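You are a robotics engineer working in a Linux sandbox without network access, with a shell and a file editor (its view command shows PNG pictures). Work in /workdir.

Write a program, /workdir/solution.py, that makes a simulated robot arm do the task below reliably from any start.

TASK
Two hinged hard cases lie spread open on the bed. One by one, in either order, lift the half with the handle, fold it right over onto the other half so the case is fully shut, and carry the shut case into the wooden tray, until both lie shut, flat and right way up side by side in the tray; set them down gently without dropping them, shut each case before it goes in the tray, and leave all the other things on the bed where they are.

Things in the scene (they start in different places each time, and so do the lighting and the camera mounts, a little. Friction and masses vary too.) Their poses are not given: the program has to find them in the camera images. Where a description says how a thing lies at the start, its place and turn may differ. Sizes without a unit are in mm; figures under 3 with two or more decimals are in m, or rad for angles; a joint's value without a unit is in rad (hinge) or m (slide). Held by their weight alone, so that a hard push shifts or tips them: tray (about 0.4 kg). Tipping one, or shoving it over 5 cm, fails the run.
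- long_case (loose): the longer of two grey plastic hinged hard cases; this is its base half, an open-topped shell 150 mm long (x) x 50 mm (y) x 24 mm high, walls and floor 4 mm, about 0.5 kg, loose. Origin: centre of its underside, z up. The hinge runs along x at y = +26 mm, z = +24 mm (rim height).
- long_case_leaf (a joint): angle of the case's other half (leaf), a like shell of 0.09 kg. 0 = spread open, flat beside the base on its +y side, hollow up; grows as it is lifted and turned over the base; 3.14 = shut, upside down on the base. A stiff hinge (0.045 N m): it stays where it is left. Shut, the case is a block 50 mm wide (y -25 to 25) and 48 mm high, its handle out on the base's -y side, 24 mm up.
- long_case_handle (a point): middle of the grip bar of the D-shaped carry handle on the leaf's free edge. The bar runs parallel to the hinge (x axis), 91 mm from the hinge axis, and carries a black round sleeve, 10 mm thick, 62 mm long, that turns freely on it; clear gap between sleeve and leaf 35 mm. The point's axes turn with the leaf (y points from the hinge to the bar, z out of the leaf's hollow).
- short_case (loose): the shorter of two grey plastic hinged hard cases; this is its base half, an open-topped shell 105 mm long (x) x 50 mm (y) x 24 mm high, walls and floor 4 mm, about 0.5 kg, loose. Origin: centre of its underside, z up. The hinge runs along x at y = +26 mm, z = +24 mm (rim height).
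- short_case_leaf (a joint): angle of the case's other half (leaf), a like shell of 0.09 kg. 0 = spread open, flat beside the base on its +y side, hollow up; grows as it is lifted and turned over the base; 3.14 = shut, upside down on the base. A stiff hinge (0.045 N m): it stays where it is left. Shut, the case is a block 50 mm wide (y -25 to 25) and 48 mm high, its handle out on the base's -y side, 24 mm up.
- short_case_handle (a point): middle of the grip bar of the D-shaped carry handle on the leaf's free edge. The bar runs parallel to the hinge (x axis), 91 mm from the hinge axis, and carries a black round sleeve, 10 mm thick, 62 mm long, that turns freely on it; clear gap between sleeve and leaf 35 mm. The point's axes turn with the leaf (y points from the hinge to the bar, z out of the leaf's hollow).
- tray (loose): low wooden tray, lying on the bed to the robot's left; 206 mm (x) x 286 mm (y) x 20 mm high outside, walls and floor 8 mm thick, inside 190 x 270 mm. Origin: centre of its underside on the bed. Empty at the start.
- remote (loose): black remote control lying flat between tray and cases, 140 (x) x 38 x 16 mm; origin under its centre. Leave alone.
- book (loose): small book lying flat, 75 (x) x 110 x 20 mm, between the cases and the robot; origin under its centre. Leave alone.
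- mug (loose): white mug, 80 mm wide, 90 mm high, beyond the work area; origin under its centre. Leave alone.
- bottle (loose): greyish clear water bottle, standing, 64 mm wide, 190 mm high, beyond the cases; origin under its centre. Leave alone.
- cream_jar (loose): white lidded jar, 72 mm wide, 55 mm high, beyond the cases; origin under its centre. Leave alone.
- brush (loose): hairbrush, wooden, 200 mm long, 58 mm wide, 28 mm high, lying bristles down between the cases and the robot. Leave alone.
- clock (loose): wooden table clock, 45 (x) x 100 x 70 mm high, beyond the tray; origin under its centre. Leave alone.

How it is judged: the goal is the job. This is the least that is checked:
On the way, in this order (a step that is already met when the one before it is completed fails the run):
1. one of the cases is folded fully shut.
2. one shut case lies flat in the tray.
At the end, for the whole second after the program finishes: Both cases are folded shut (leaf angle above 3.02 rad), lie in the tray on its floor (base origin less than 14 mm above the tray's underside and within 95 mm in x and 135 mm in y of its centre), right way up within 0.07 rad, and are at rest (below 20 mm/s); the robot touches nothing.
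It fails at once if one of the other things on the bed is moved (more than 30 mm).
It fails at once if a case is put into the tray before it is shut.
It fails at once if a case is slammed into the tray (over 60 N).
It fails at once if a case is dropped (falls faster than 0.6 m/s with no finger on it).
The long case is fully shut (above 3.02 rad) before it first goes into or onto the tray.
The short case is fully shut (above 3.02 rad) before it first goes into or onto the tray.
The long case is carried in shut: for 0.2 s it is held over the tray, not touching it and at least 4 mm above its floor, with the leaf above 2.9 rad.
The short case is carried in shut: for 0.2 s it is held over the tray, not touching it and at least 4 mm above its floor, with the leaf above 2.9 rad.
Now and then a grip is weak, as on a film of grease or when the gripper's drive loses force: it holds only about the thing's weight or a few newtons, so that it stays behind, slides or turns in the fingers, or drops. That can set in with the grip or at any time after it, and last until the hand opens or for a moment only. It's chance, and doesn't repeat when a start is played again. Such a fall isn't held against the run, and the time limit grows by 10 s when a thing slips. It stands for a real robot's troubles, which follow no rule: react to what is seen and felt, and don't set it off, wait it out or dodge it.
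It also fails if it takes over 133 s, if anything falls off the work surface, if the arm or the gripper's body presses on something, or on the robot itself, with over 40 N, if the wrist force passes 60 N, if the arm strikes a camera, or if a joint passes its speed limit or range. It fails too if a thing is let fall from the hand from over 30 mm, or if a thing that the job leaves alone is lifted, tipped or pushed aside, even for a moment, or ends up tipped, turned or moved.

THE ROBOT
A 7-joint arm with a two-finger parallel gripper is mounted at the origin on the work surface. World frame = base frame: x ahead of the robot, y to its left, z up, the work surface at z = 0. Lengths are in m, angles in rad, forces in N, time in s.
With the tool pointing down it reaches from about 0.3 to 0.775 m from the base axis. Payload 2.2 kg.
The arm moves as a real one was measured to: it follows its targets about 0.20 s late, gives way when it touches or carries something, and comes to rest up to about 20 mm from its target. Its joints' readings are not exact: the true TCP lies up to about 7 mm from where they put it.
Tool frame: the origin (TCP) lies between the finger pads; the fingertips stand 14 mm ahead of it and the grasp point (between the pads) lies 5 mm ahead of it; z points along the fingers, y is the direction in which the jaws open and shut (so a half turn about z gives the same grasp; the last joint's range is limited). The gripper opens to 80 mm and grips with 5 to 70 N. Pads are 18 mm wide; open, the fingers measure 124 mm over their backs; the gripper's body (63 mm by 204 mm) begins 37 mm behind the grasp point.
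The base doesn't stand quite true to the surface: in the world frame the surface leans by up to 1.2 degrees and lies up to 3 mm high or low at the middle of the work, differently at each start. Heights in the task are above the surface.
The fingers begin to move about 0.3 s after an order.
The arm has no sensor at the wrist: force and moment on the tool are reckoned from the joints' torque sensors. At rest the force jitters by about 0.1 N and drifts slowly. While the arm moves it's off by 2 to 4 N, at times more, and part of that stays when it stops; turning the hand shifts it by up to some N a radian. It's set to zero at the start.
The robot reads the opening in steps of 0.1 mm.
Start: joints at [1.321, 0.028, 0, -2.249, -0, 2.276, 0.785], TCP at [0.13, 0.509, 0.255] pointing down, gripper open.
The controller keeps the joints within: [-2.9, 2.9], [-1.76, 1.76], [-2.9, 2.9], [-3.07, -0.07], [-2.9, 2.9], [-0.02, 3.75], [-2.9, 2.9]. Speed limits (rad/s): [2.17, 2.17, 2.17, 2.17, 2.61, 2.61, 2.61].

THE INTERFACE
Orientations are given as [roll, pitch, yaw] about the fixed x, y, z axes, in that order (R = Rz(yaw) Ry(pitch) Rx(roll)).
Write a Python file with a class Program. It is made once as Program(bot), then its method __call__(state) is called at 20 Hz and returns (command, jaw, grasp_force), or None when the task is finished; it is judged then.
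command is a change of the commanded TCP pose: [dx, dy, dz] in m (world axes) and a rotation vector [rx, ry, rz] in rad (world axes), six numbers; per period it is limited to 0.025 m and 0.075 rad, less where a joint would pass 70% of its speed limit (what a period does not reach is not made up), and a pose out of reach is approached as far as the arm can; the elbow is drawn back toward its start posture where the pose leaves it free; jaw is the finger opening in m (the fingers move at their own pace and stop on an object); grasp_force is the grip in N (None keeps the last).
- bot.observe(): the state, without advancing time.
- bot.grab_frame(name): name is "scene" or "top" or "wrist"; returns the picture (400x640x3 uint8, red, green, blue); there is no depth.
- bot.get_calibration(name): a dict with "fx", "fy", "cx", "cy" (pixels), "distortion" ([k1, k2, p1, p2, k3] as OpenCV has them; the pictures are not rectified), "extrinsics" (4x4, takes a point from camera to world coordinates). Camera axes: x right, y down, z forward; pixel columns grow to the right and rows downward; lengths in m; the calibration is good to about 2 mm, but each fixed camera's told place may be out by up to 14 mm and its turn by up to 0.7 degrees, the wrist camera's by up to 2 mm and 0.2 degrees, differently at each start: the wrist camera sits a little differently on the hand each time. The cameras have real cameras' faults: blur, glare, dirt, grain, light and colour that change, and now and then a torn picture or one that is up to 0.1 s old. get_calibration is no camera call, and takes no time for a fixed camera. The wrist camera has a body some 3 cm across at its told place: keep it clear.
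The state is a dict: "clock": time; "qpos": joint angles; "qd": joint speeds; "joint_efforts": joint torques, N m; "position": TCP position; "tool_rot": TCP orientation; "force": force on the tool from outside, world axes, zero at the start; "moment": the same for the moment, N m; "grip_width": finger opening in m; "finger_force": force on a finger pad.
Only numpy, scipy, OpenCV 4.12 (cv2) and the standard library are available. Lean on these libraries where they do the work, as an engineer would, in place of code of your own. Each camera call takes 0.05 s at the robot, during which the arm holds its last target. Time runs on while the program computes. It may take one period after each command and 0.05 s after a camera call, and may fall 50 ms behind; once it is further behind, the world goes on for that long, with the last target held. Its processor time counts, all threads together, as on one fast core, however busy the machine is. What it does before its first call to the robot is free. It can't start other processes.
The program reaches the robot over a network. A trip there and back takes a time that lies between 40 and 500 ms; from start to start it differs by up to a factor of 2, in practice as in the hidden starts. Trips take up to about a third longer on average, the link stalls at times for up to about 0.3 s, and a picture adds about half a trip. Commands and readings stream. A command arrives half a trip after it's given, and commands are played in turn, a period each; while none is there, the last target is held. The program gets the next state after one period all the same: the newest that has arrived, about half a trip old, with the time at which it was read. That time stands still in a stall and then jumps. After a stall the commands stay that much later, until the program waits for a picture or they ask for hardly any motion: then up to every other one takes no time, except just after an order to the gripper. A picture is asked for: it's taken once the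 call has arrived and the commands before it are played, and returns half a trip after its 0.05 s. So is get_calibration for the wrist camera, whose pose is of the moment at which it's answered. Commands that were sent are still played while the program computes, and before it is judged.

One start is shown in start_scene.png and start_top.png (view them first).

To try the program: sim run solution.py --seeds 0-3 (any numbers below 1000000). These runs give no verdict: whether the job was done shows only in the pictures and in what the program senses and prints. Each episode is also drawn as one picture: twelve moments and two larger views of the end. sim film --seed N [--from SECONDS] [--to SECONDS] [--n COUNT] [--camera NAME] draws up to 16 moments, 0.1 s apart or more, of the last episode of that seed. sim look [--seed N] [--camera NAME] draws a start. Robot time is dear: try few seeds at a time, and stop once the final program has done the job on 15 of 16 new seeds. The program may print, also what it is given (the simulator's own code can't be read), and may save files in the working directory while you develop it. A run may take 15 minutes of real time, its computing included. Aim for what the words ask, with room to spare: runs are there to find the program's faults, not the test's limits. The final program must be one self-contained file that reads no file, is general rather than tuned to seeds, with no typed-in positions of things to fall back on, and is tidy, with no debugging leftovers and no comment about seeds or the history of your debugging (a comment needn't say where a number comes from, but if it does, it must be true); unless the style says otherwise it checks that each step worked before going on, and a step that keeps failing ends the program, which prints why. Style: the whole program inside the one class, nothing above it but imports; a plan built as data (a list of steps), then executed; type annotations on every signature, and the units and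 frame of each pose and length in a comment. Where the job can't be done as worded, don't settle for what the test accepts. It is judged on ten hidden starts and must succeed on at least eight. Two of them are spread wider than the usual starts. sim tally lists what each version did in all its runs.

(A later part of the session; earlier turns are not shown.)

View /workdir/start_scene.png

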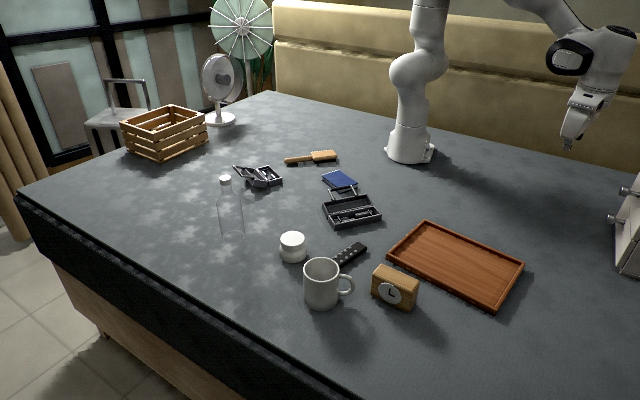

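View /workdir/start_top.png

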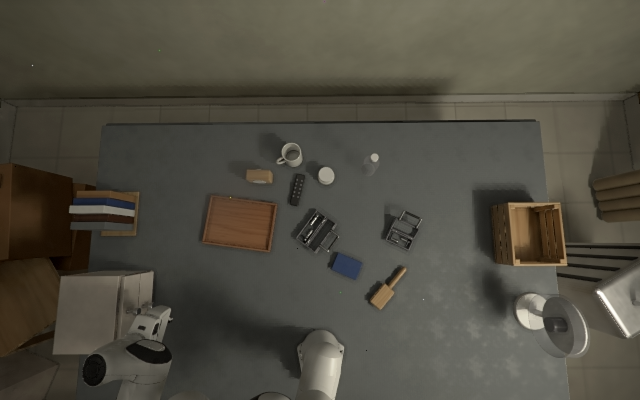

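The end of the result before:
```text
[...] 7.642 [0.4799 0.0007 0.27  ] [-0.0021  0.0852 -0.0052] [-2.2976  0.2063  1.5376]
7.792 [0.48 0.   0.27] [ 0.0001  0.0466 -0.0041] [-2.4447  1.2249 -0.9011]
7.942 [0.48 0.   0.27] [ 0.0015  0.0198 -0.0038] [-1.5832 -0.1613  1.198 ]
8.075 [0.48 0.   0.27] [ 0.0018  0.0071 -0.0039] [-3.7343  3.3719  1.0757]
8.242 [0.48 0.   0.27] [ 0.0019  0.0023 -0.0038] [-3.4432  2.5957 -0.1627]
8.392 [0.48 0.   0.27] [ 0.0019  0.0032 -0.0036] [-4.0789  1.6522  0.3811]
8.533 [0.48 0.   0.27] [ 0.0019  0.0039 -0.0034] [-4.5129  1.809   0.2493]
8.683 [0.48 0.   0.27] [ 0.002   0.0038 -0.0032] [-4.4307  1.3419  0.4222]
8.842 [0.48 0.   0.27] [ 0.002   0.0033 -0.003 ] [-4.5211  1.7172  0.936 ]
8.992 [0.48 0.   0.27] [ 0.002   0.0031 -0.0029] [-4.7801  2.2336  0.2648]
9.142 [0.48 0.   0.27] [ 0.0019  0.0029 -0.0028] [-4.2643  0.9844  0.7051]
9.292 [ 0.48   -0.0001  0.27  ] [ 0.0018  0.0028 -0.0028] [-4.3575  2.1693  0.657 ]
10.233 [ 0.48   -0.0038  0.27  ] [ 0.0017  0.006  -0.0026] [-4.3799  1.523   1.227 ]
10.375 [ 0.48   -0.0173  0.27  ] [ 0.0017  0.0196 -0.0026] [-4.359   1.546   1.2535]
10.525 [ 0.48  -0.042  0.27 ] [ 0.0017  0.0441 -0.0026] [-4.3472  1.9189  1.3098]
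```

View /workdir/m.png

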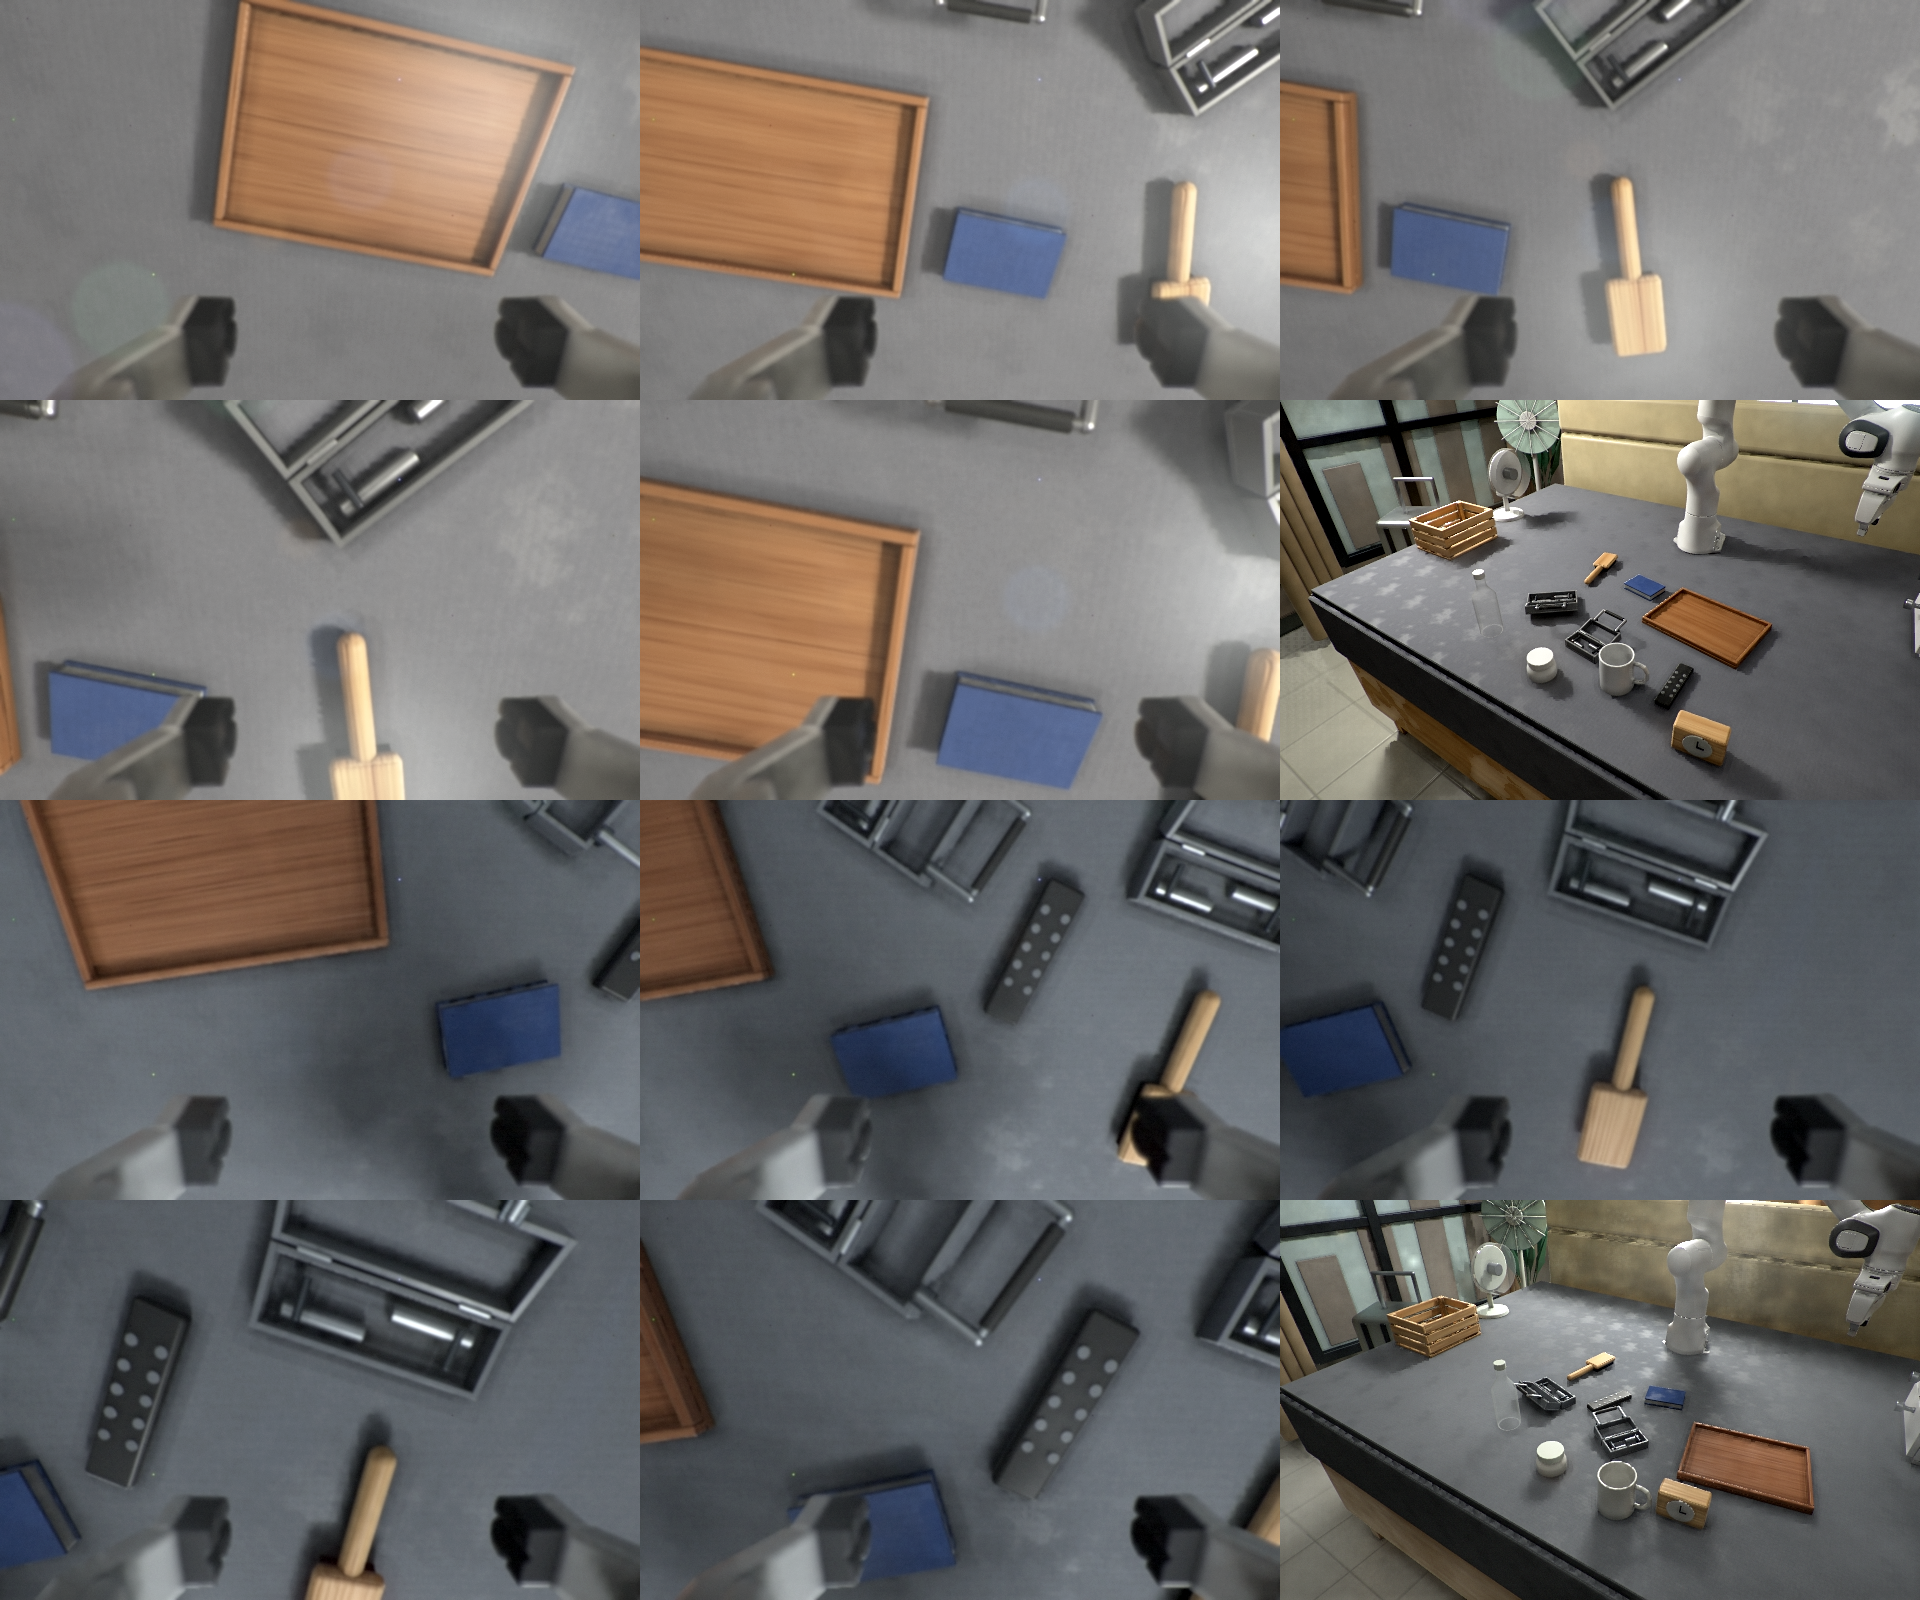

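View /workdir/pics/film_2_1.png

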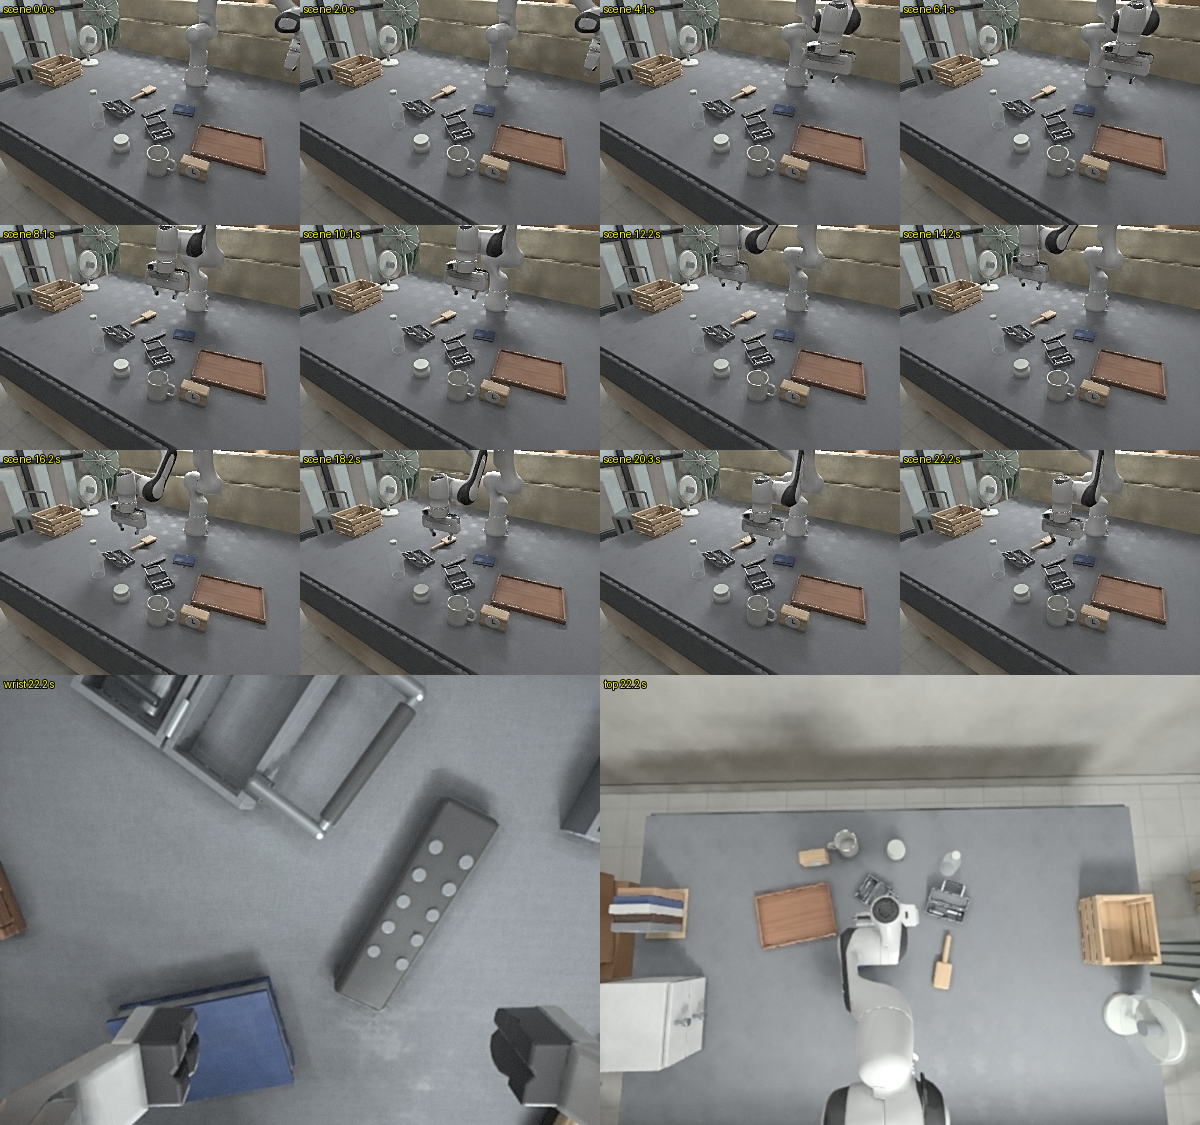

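```bash
cd /workdir; time (for s in $(seq 7 30); do sim look --seed $s --camera top; done) > looks.txt; python3 -c "
import cv2,numpy as np
fs=[l.split()[1] for l in open('looks.txt')]
ims=[cv2.imread(f) for f in fs]
c=[cv2.resize(i[125:295,190:440],None,fx=1.9,fy=1.9,interpolation=cv2.INTER_CUBIC) for i in ims]
for k,i in enumerate(c): cv2.putText(i,str(k+7),(5,20),0,.7,(0,255,255),2)
cv2.imwrite('m.png',np.vstack([np.hstack(c[i:i+4]) for i in range(0,24,4)]))"
```

View /workdir/m.png

```text

real	1m16.836s
user	0m0.941s
sys	0m0.312s
```

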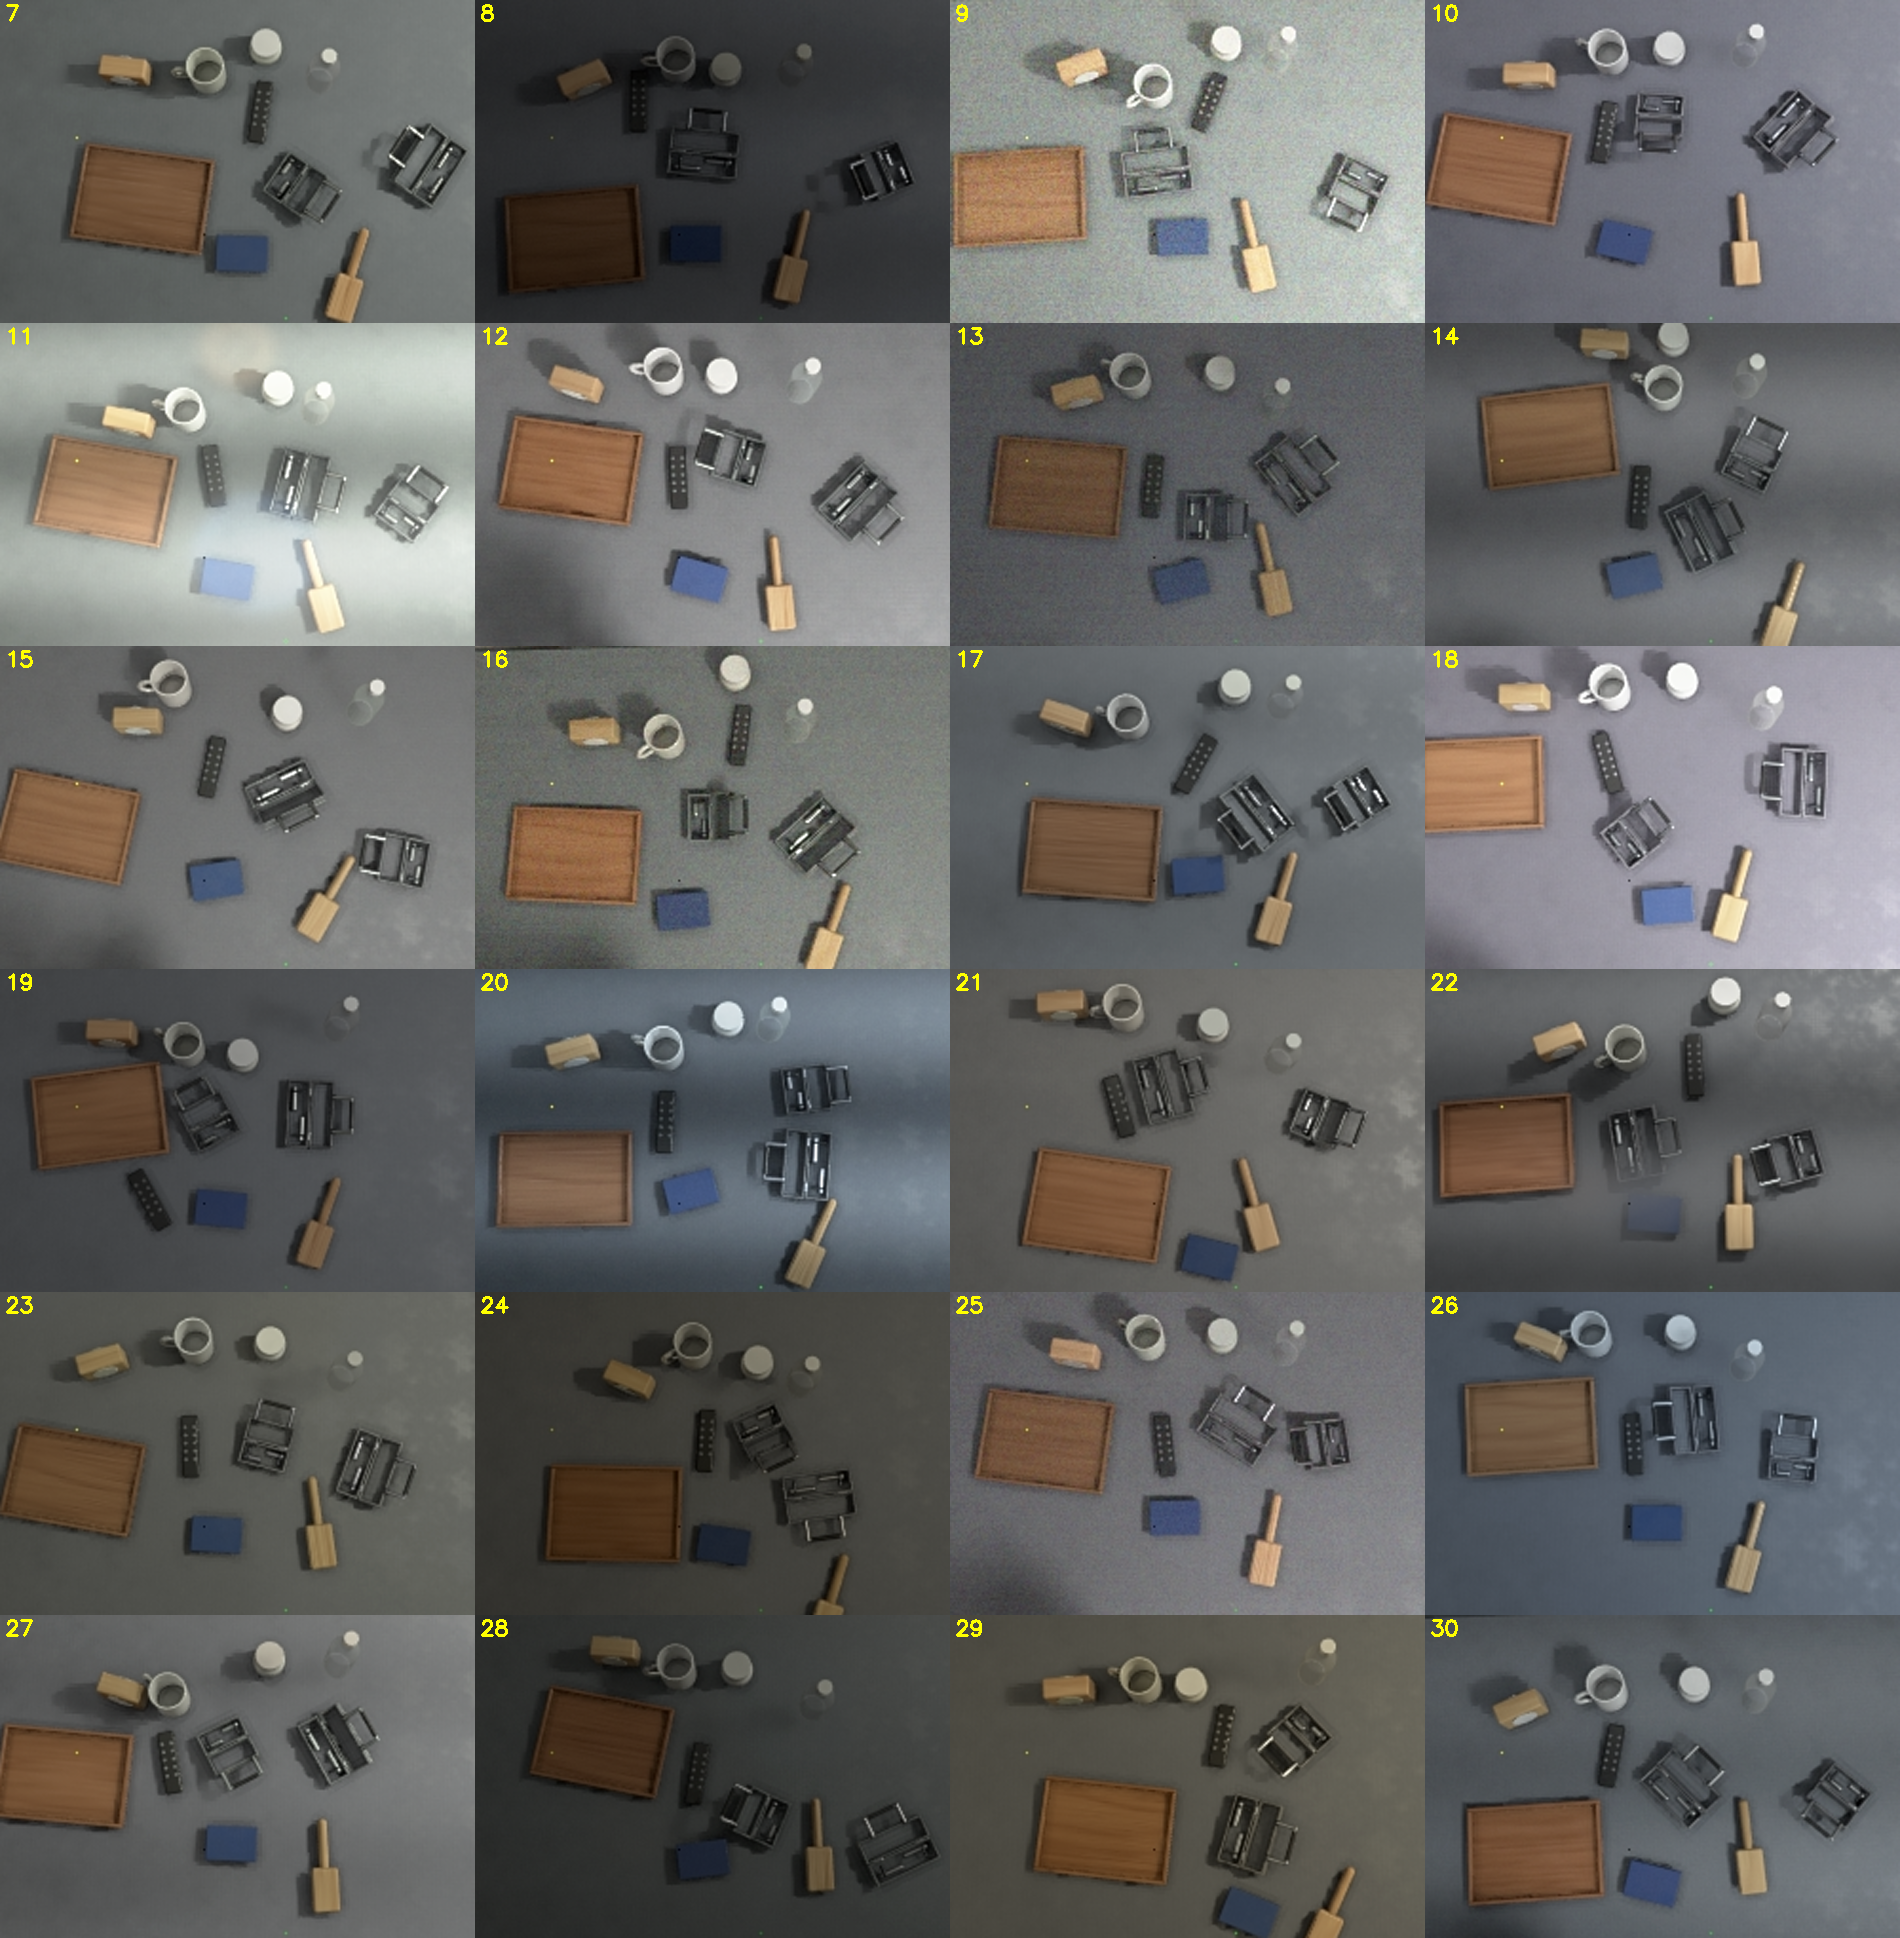

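```bash
cd /workdir && rm dev/d/*; python3 - <<'E'
s=open('dev/probe.py').read()
s=s.replace("def go(s,p,yaw,T,hold):","def go(s,p,yaw,T,hold,pitch=0):").replace("[np.pi,0,yaw]","[np.pi,pitch,yaw]")
s=s.replace("        print(n,t,t1,st['clock'])\n","").replace("        print(s.st)\n","").replace("; print(s.shots[-1][2])","").replace("['top','scene','wrist']","['top','scene']")
a=s.index("        for p,y,T in");b=s.index("        pickle.dump")
s=s[:a]+"""        for p,y,T,pi in [([.5,.27,.33],0,2.,-.2),([.56,-.12,.38],0,1.5,-.25),([.57,0.0,.22],0.5,1.2,0),([.58,-.22,.22],-0.7,1.2,0)]:
            yield from s.go(p,y,T,1.0,pi); s.shot('wrist')
        print(s.tag)
"""+s[b:]
open('dev/probe.py','w').write(s)
E
for s in 1 8 9 11 19 22 24; do sim run dev/probe.py --seeds $s | grep -v "at \["; mv dev/d/p*.pkl dev/d/s$s.pkl; done
python3 -c "
import cv2,numpy as np,pickle,glob
rows=[]
for s in (1,8,9,11,19,22,24):
    log,sh=pickle.load(open(f'dev/d/s{s}.pkl','rb'))
    rows.append(np.hstack([x[1][:,:,::-1] for x in sh[3:]]))
cv2.imwrite('m.png',np.vstack(rows[:4]));cv2.imwrite('m2.png',np.vstack(rows[4:]))"
```

View /workdir/m.png

View /workdir/m2.png

```text
seed 1: ran (15.08 s)
  peaks (forces smoothed over 0.04 s; joint_speed as a share of its limit): {'wrist_N': 1.83, 'joint_speed': 0.39}
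  printed:
    15616032
seed 1 drawn, picture: /workdir/pics/film_3_1.png
1 run
seed 8: ran (16.33 s)
  peaks (forces smoothed over 0.04 s; joint_speed as a share of its limit): {'wrist_N': 3.19, 'joint_speed': 0.39}
  printed:
    15635500
seed 8 drawn, picture: /workdir/pics/film_4_8.png
1 run
seed 9: ran (15.17 s)
  peaks (forces smoothed over 0.04 s; joint_speed as a share of its limit): {'wrist_N': 1.85, 'joint_speed': 0.39}
  printed:
    15656653
seed 9 drawn, picture: /workdir/pics/film_5_9.png
1 run
seed 11: ran (14.9 s)
  peaks (forces smoothed over 0.04 s; joint_speed as a share of its limit): {'wrist_N': 1.81, 'joint_speed': 0.38}
  printed:
    15678500
seed 11 drawn, picture: /workdir/pics/film_6_11.png
1 run
seed 19: ran (16.52 s)
  peaks (forces smoothed over 0.04 s; joint_speed as a share of its limit): {'wrist_N': 1.81, 'joint_speed': 0.39}
  printed:
    15713102
seed 19 drawn, picture: /workdir/pics/film_7_19.png
1 run
seed 22: ran (16.51 s)
  peaks (forces smoothed over 0.04 s; joint_speed as a share of its limit): {'wrist_N': 1.82, 'joint_speed': 0.39}
  printed:
    15764759
seed 22 drawn, picture: /workdir/pics/film_8_22.png
1 run
seed 24: ran (15.52 s)
  peaks (forces smoothed over 0.04 s; joint_speed as a share of its limit): {'wrist_N': 1.8, 'joint_speed': 0.39}
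  printed:
    15791595
seed 24 drawn, picture: /workdir/pics/film_9_24.png
1 run
```

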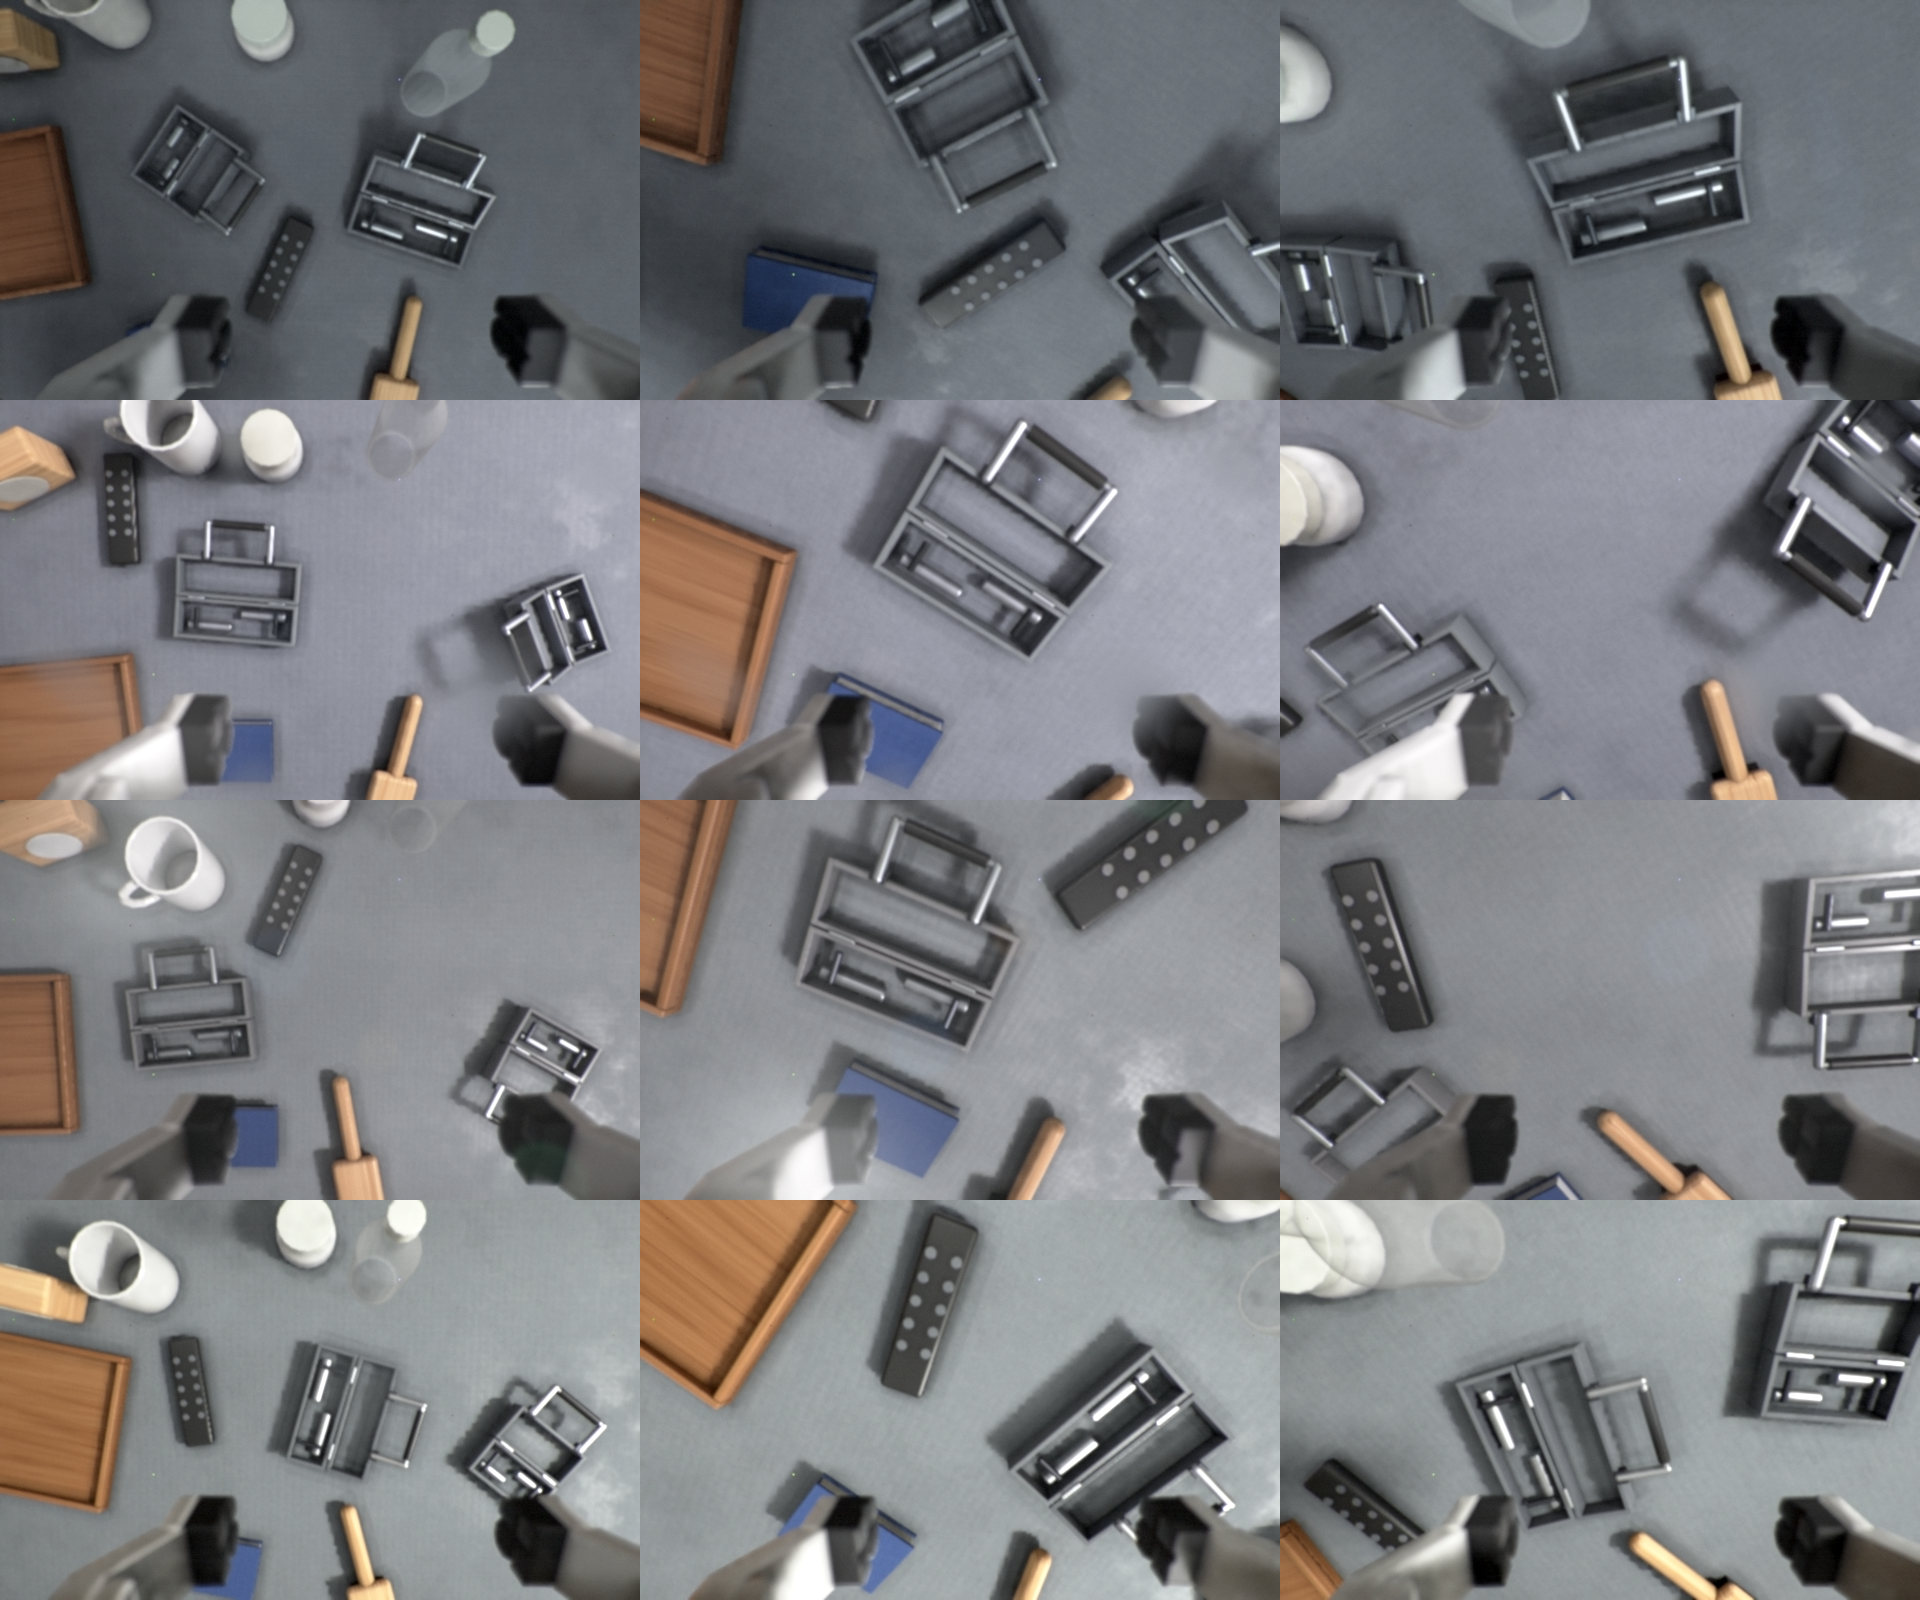

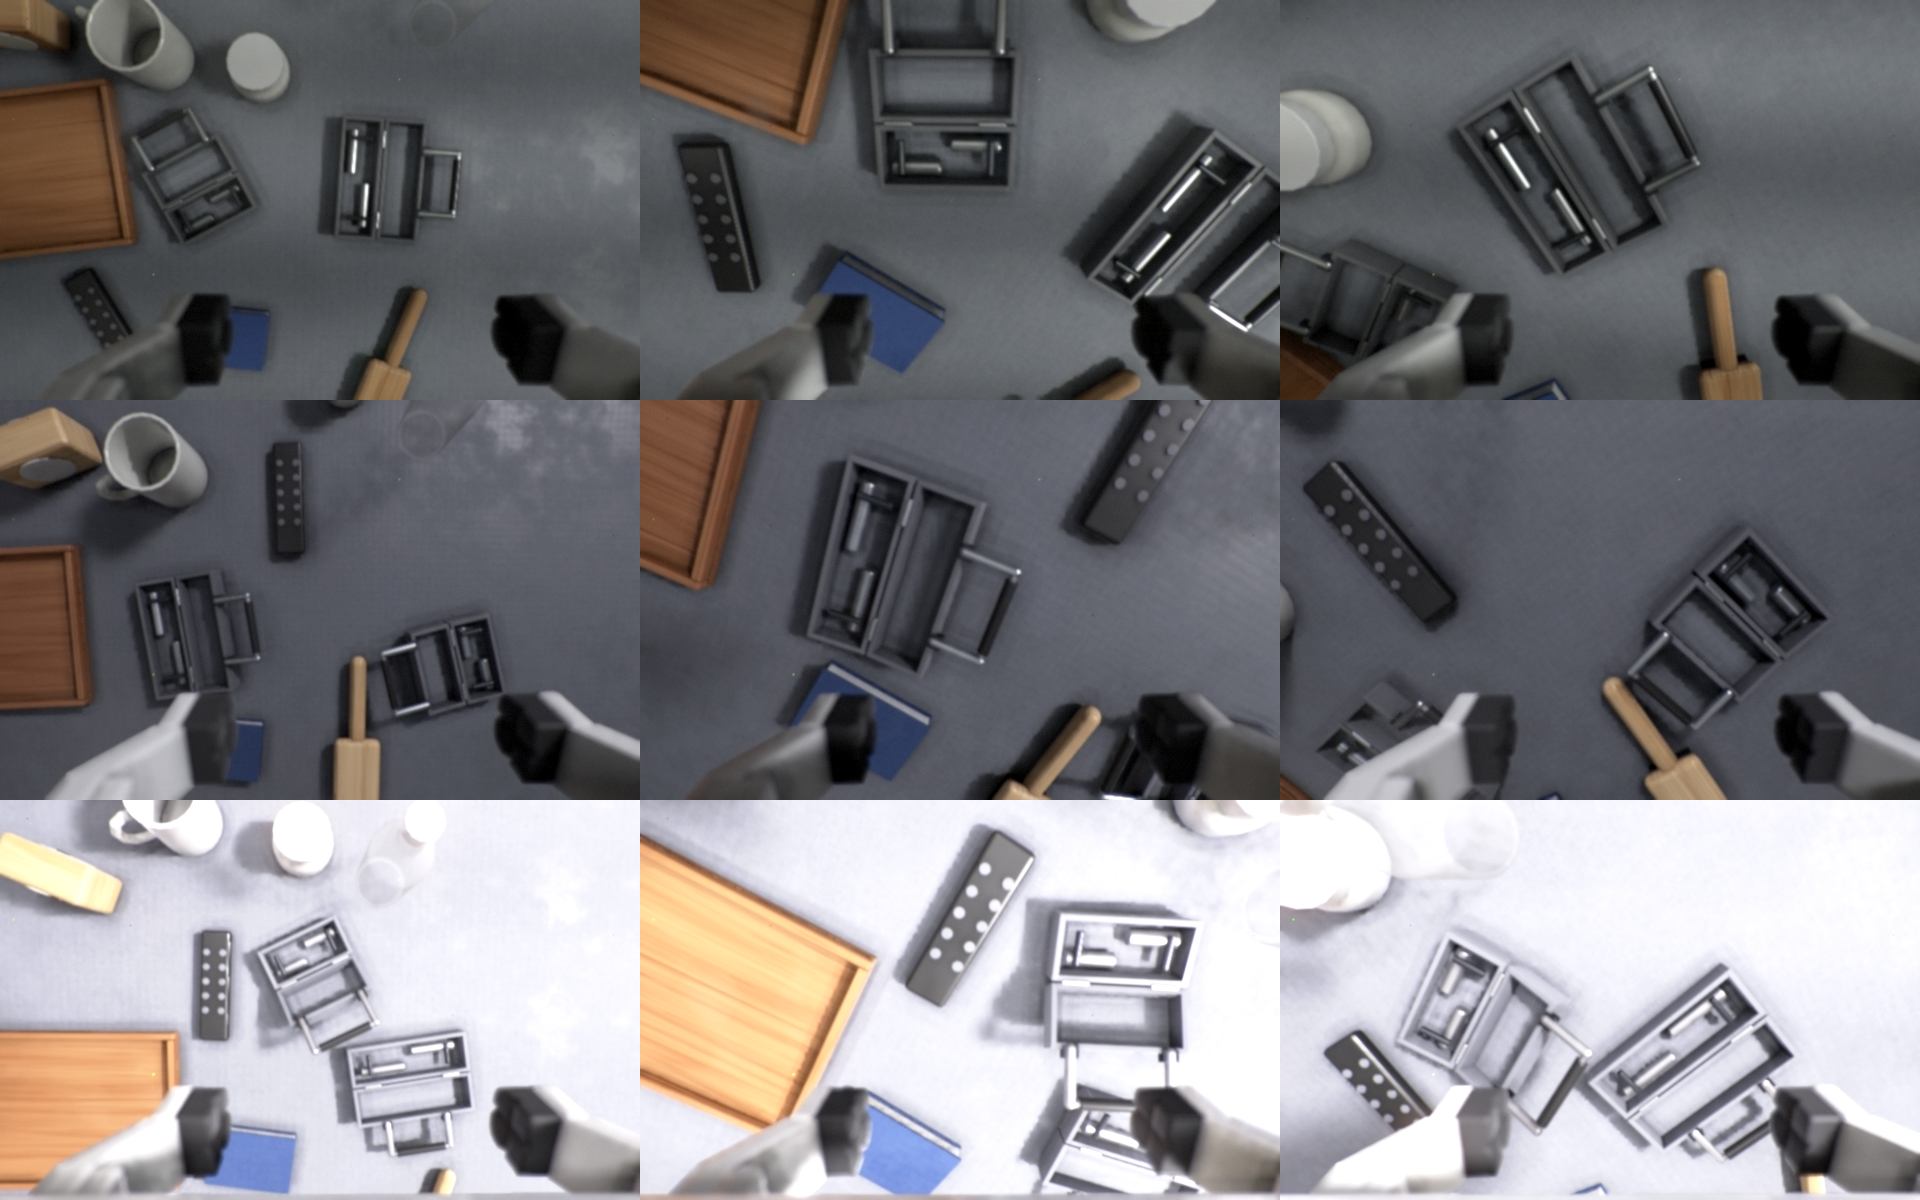

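```bash
cd /workdir && cat > dev/kin.py <<'E'
import numpy as np,pickle
from scipy.spatial.transform import Rotation as Ro
np.set_printoptions(precision=1,suppress=True,linewidth=170)
DH=[(0,.333,0),(0,0,-1),(0,.316,1),(.0825,0,1),(-.0825,.384,-1),(0,0,1),(.088,0,1)]
def fk(q):
    T=np.eye(4);o=[];z=[]
    for (a,d,al),t in zip(DH,q):
        al*=np.pi/2;ca,sa,c,s=np.cos(al),np.sin(al),np.cos(t),np.sin(t)
        T=T@np.array([[c,-s,0,a],[s*ca,c*ca,-sa,-d*sa],[s*sa,c*sa,ca,d*ca],[0,0,0,1]]);o.append(T[:3,3]);z.append(T[:3,2])
    p=T[:3,3]+T[:3,2]*.2104
    return p,np.array([np.r_[np.cross(a,p-b),a] for a,b in zip(z,o)]).T
if __name__=='__main__':
  for s in (1,8,22):
    log,sh=pickle.load(open(f'dev/d/s{s}.pkl','rb'))
    prev=log[0][0]['qpos']
    for i in (59,109,153,197):
        st,p,r=log[i]; pp,J=fk(st['qpos'])
        e=np.r_[st['position']-p,(Ro.from_euler('xyz',st['tool_rot'])*Ro.from_rotvec(r).inv()).as_rotvec()]
        print((pp-st['position'])*1e3,e*1e3,'dq',np.linalg.pinv(J)@e*1e3,'mv',(st['qpos']-prev)*10,st['qd']*100);prev=st['qpos']
  for st,p,r in log[60:112:2]: print(round(st['clock'],2),p*1e3,st['position']*1e3,st['force'])
E
python3 dev/kin.py
```

```text
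[ 0.9  0.  -4.7] [-6.6 -1.4 -3.6 -0.   8.7 12.2] dq [  1.5 -12.3   1.1 -21.7   3.8   3.3 -11.4] mv [-5.7 -0.6 -2.3  0.9 -1.3  0.3  5.9] [-8.1 -0.1  7.9  0.2 -0.1 -0.   0. ]
[ 1.2 -0.1 -4.6] [ -5.1   3.6  -4.7 -10.3  -5.6  -9.8] dq [ -0.  -17.8   8.3 -34.3 -25.5  25.8  31. ] mv [-5.7 -0.7 -1.6  0.2  1.4 -0.  -7.9] [-14.1   0.3  13.4   0.1   1.9  -0.3  -1.7]
[-0.  -0.  -4.8] [ -6.6   3.3  -2.4  -0.2   8.2 -13.1] dq [  5.3 -10.2   0.9 -19.4  -1.6   1.1  20. ] mv [-0.7  3.   2.8  0.1  0.3  0.2 -3. ] [-3.1  0.1  3.3 -0.   0.1  0.  -0.2]
[ 0.  -0.  -4.8] [ -4.8   4.6  -2.7  -9.3  -7.9 111.2] dq [ -5.6 -18.8  13.8 -37.6 -14.7  31.9 -96.7] mv [-2.7  1.3 -1.1  1.8  0.6 -0.4  6.8] [-7.9  0.1  7.4  0.4  0.1 -0.1  0.8]
[ 0.9  0.  -4.7] [-6.6 -1.3 -3.8  0.4  8.8 13.1] dq [  1.6 -12.2   1.1 -22.1   4.2   4.1 -12.3] mv [-5.5 -0.6 -2.5  0.9 -1.3  0.3  5.9] [-8.3 -0.2  8.8  0.1 -0.   0.1  0.8]
[ 1.2 -0.1 -4.6] [ -5.    3.8  -4.9 -10.3  -5.4  -9.5] dq [  0.1 -17.6   8.5 -34.4 -25.6  25.9  31.3] mv [-5.8 -0.7 -1.5  0.2  1.3 -0.  -7.9] [-14.3   0.2  13.3  -0.1   2.   -0.1  -1.7]
[-0.  -0.  -4.8] [ -6.9   3.2  -2.2  -0.6   8.6 -12.9] dq [  5.4 -11.1   0.8 -19.8  -2.3   0.3  20.1] mv [-0.8  3.   2.9  0.1  0.3  0.2 -3. ] [-2.9 -0.1  3.1 -0.1  0.1  0.1  0.1]
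[ 0.  -0.1 -4.8] [ -4.9   4.6  -2.7 -10.9  -7.2 112.2] dq [ -4.7 -19.2  13.3 -38.  -17.1  32.1 -95.7] mv [-2.6  1.3 -1.1  1.8  0.6 -0.4  6.8] [-7.8  0.   7.7  0.4  0.1 -0.   0.7]
[ 0.9  0.  -4.7] [-6.6 -1.3 -3.6  0.2  8.8 12.5] dq [  1.7 -12.2   1.2 -21.7   4.    3.3 -11.5] mv [-5.7 -0.6 -2.3  0.9 -1.3  0.3  5.9] [-8.3  0.   8.2  0.1  0.1  0.   0. ]
[ 1.2 -0.1 -4.6] [ -5.    3.9  -4.9 -10.2  -5.4  -9.6] dq [  0.2 -17.6   8.6 -34.3 -25.6  25.9  31.5] mv [-5.6 -0.7 -1.6  0.2  1.3 -0.  -7.9] [-14.5   0.3  13.5  -0.    2.1  -0.4  -1.9]
[-0.  -0.  -4.8] [ -6.8   3.1  -2.1  -0.7   8.5 -13. ] dq [  5.4 -11.1   0.7 -19.8  -2.5   0.3  20.4] mv [-0.8  3.   2.9  0.1  0.3  0.2 -3. ] [-2.6 -0.1  3.  -0.  -0.  -0.  -0.1]
[ 0.  -0.1 -4.8] [ -4.9   4.7  -2.6 -11.1  -7.3 112.4] dq [ -4.5 -19.3  13.3 -38.1 -17.4  32.2 -95.5] mv [-2.6  1.3 -1.1  1.8  0.6 -0.4  6.8] [-8.1 -0.1  7.7  0.4 -0.1  0.1  1.1]
4.0 [500.  269.9 330. ] [493.4 268.7 326.5] [1.  0.4 0.7]
5.25 [500.5 266.7 330.4] [493.6 268.4 326.6] [1.1 1.3 1.2]
5.33 [502.1 256.2 331.8] [493.6 268.4 326.6] [1.2 1.2 1.3]
5.44 [505.2 236.2 334.3] [493.6 268.4 326.6] [1.2 1.3 1.4]
5.55 [509.8 206.4 338.2] [493.6 268.4 326.6] [1.2 1.3 1.4]
5.64 [515.7 168.  343.1] [493.6 268.4 326.6] [1.2 1.2 1.5]
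5.75 [522.6 123.2 348.8] [493.8 268.  326.6] [1.5 1.5 1.4]
5.84 [530.  75. 355.] [495.1 265.6 326.6] [-0.   2.5  0.9]
5.94 [537.4  26.8 361.2] [498.9 258.3 326.7] [-1.3  3.7 -0.2]
6.04 [544.3 -18.  366.9] [505.9 243.  327.8] [-1.1  4.   0.9]
6.12 [550.2 -56.4 371.8] [512.3 223.7 329.6] [-0.9  4.4  1.3]
6.23 [554.8 -86.2 375.7] [523.  181.5 334.9] [-0.7  1.9 -0.6]
6.34 [ 557.9 -106.2  378.2] [532.1 132.3 341.9] [-0.1  1.1  0.5]
6.45 [ 559.5 -116.7  379.6] [539.5  77.  350. ] [-0.4  0.2  0. ]
6.52 [ 560.  -119.9  380. ] [542.9  42.7 354.9] [ 0.5  0.3 -0.4]
6.64 [ 560. -120.  380.] [544.8 -16.4 361.1] [-1.4 -0.6 -0.5]
6.75 [ 560. -120.  380.] [545.5 -58.1 366.1] [-0.9 -0.6  0.9]
6.82 [ 560. -120.  380.] [545.8 -78.3 369.6] [ 1.  -1.2 -0.1]
6.95 [ 560. -120.  380.] [ 547.7 -105.7  375.3] [-1.4  1.4  0.4]
7.05 [ 560. -120.  380.] [ 549.7 -115.7  376.9] [-0.4  2.2 -0.3]
7.13 [ 560. -120.  380.] [ 551.4 -118.9  376.8] [-1.5  0.9 -0.1]
7.25 [ 560. -120.  380.] [ 553.3 -118.4  375.9] [-0.8  0.6 -0.7]
7.34 [ 560. -120.  380.] [ 554.3 -116.9  375.3] [-0.6  1.3  0.2]
7.43 [ 560. -120.  380.] [ 554.8 -116.   375. ] [-0.7  1.7 -1.5]
7.54 [ 560. -120.  380.] [ 555.  -115.9  375.1] [-1.4  0.9 -1.1]
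7.65 [ 560.  -119.9  379.9] [ 554.9 -116.3  375.2] [-1.8  2.3 -1.6]
```

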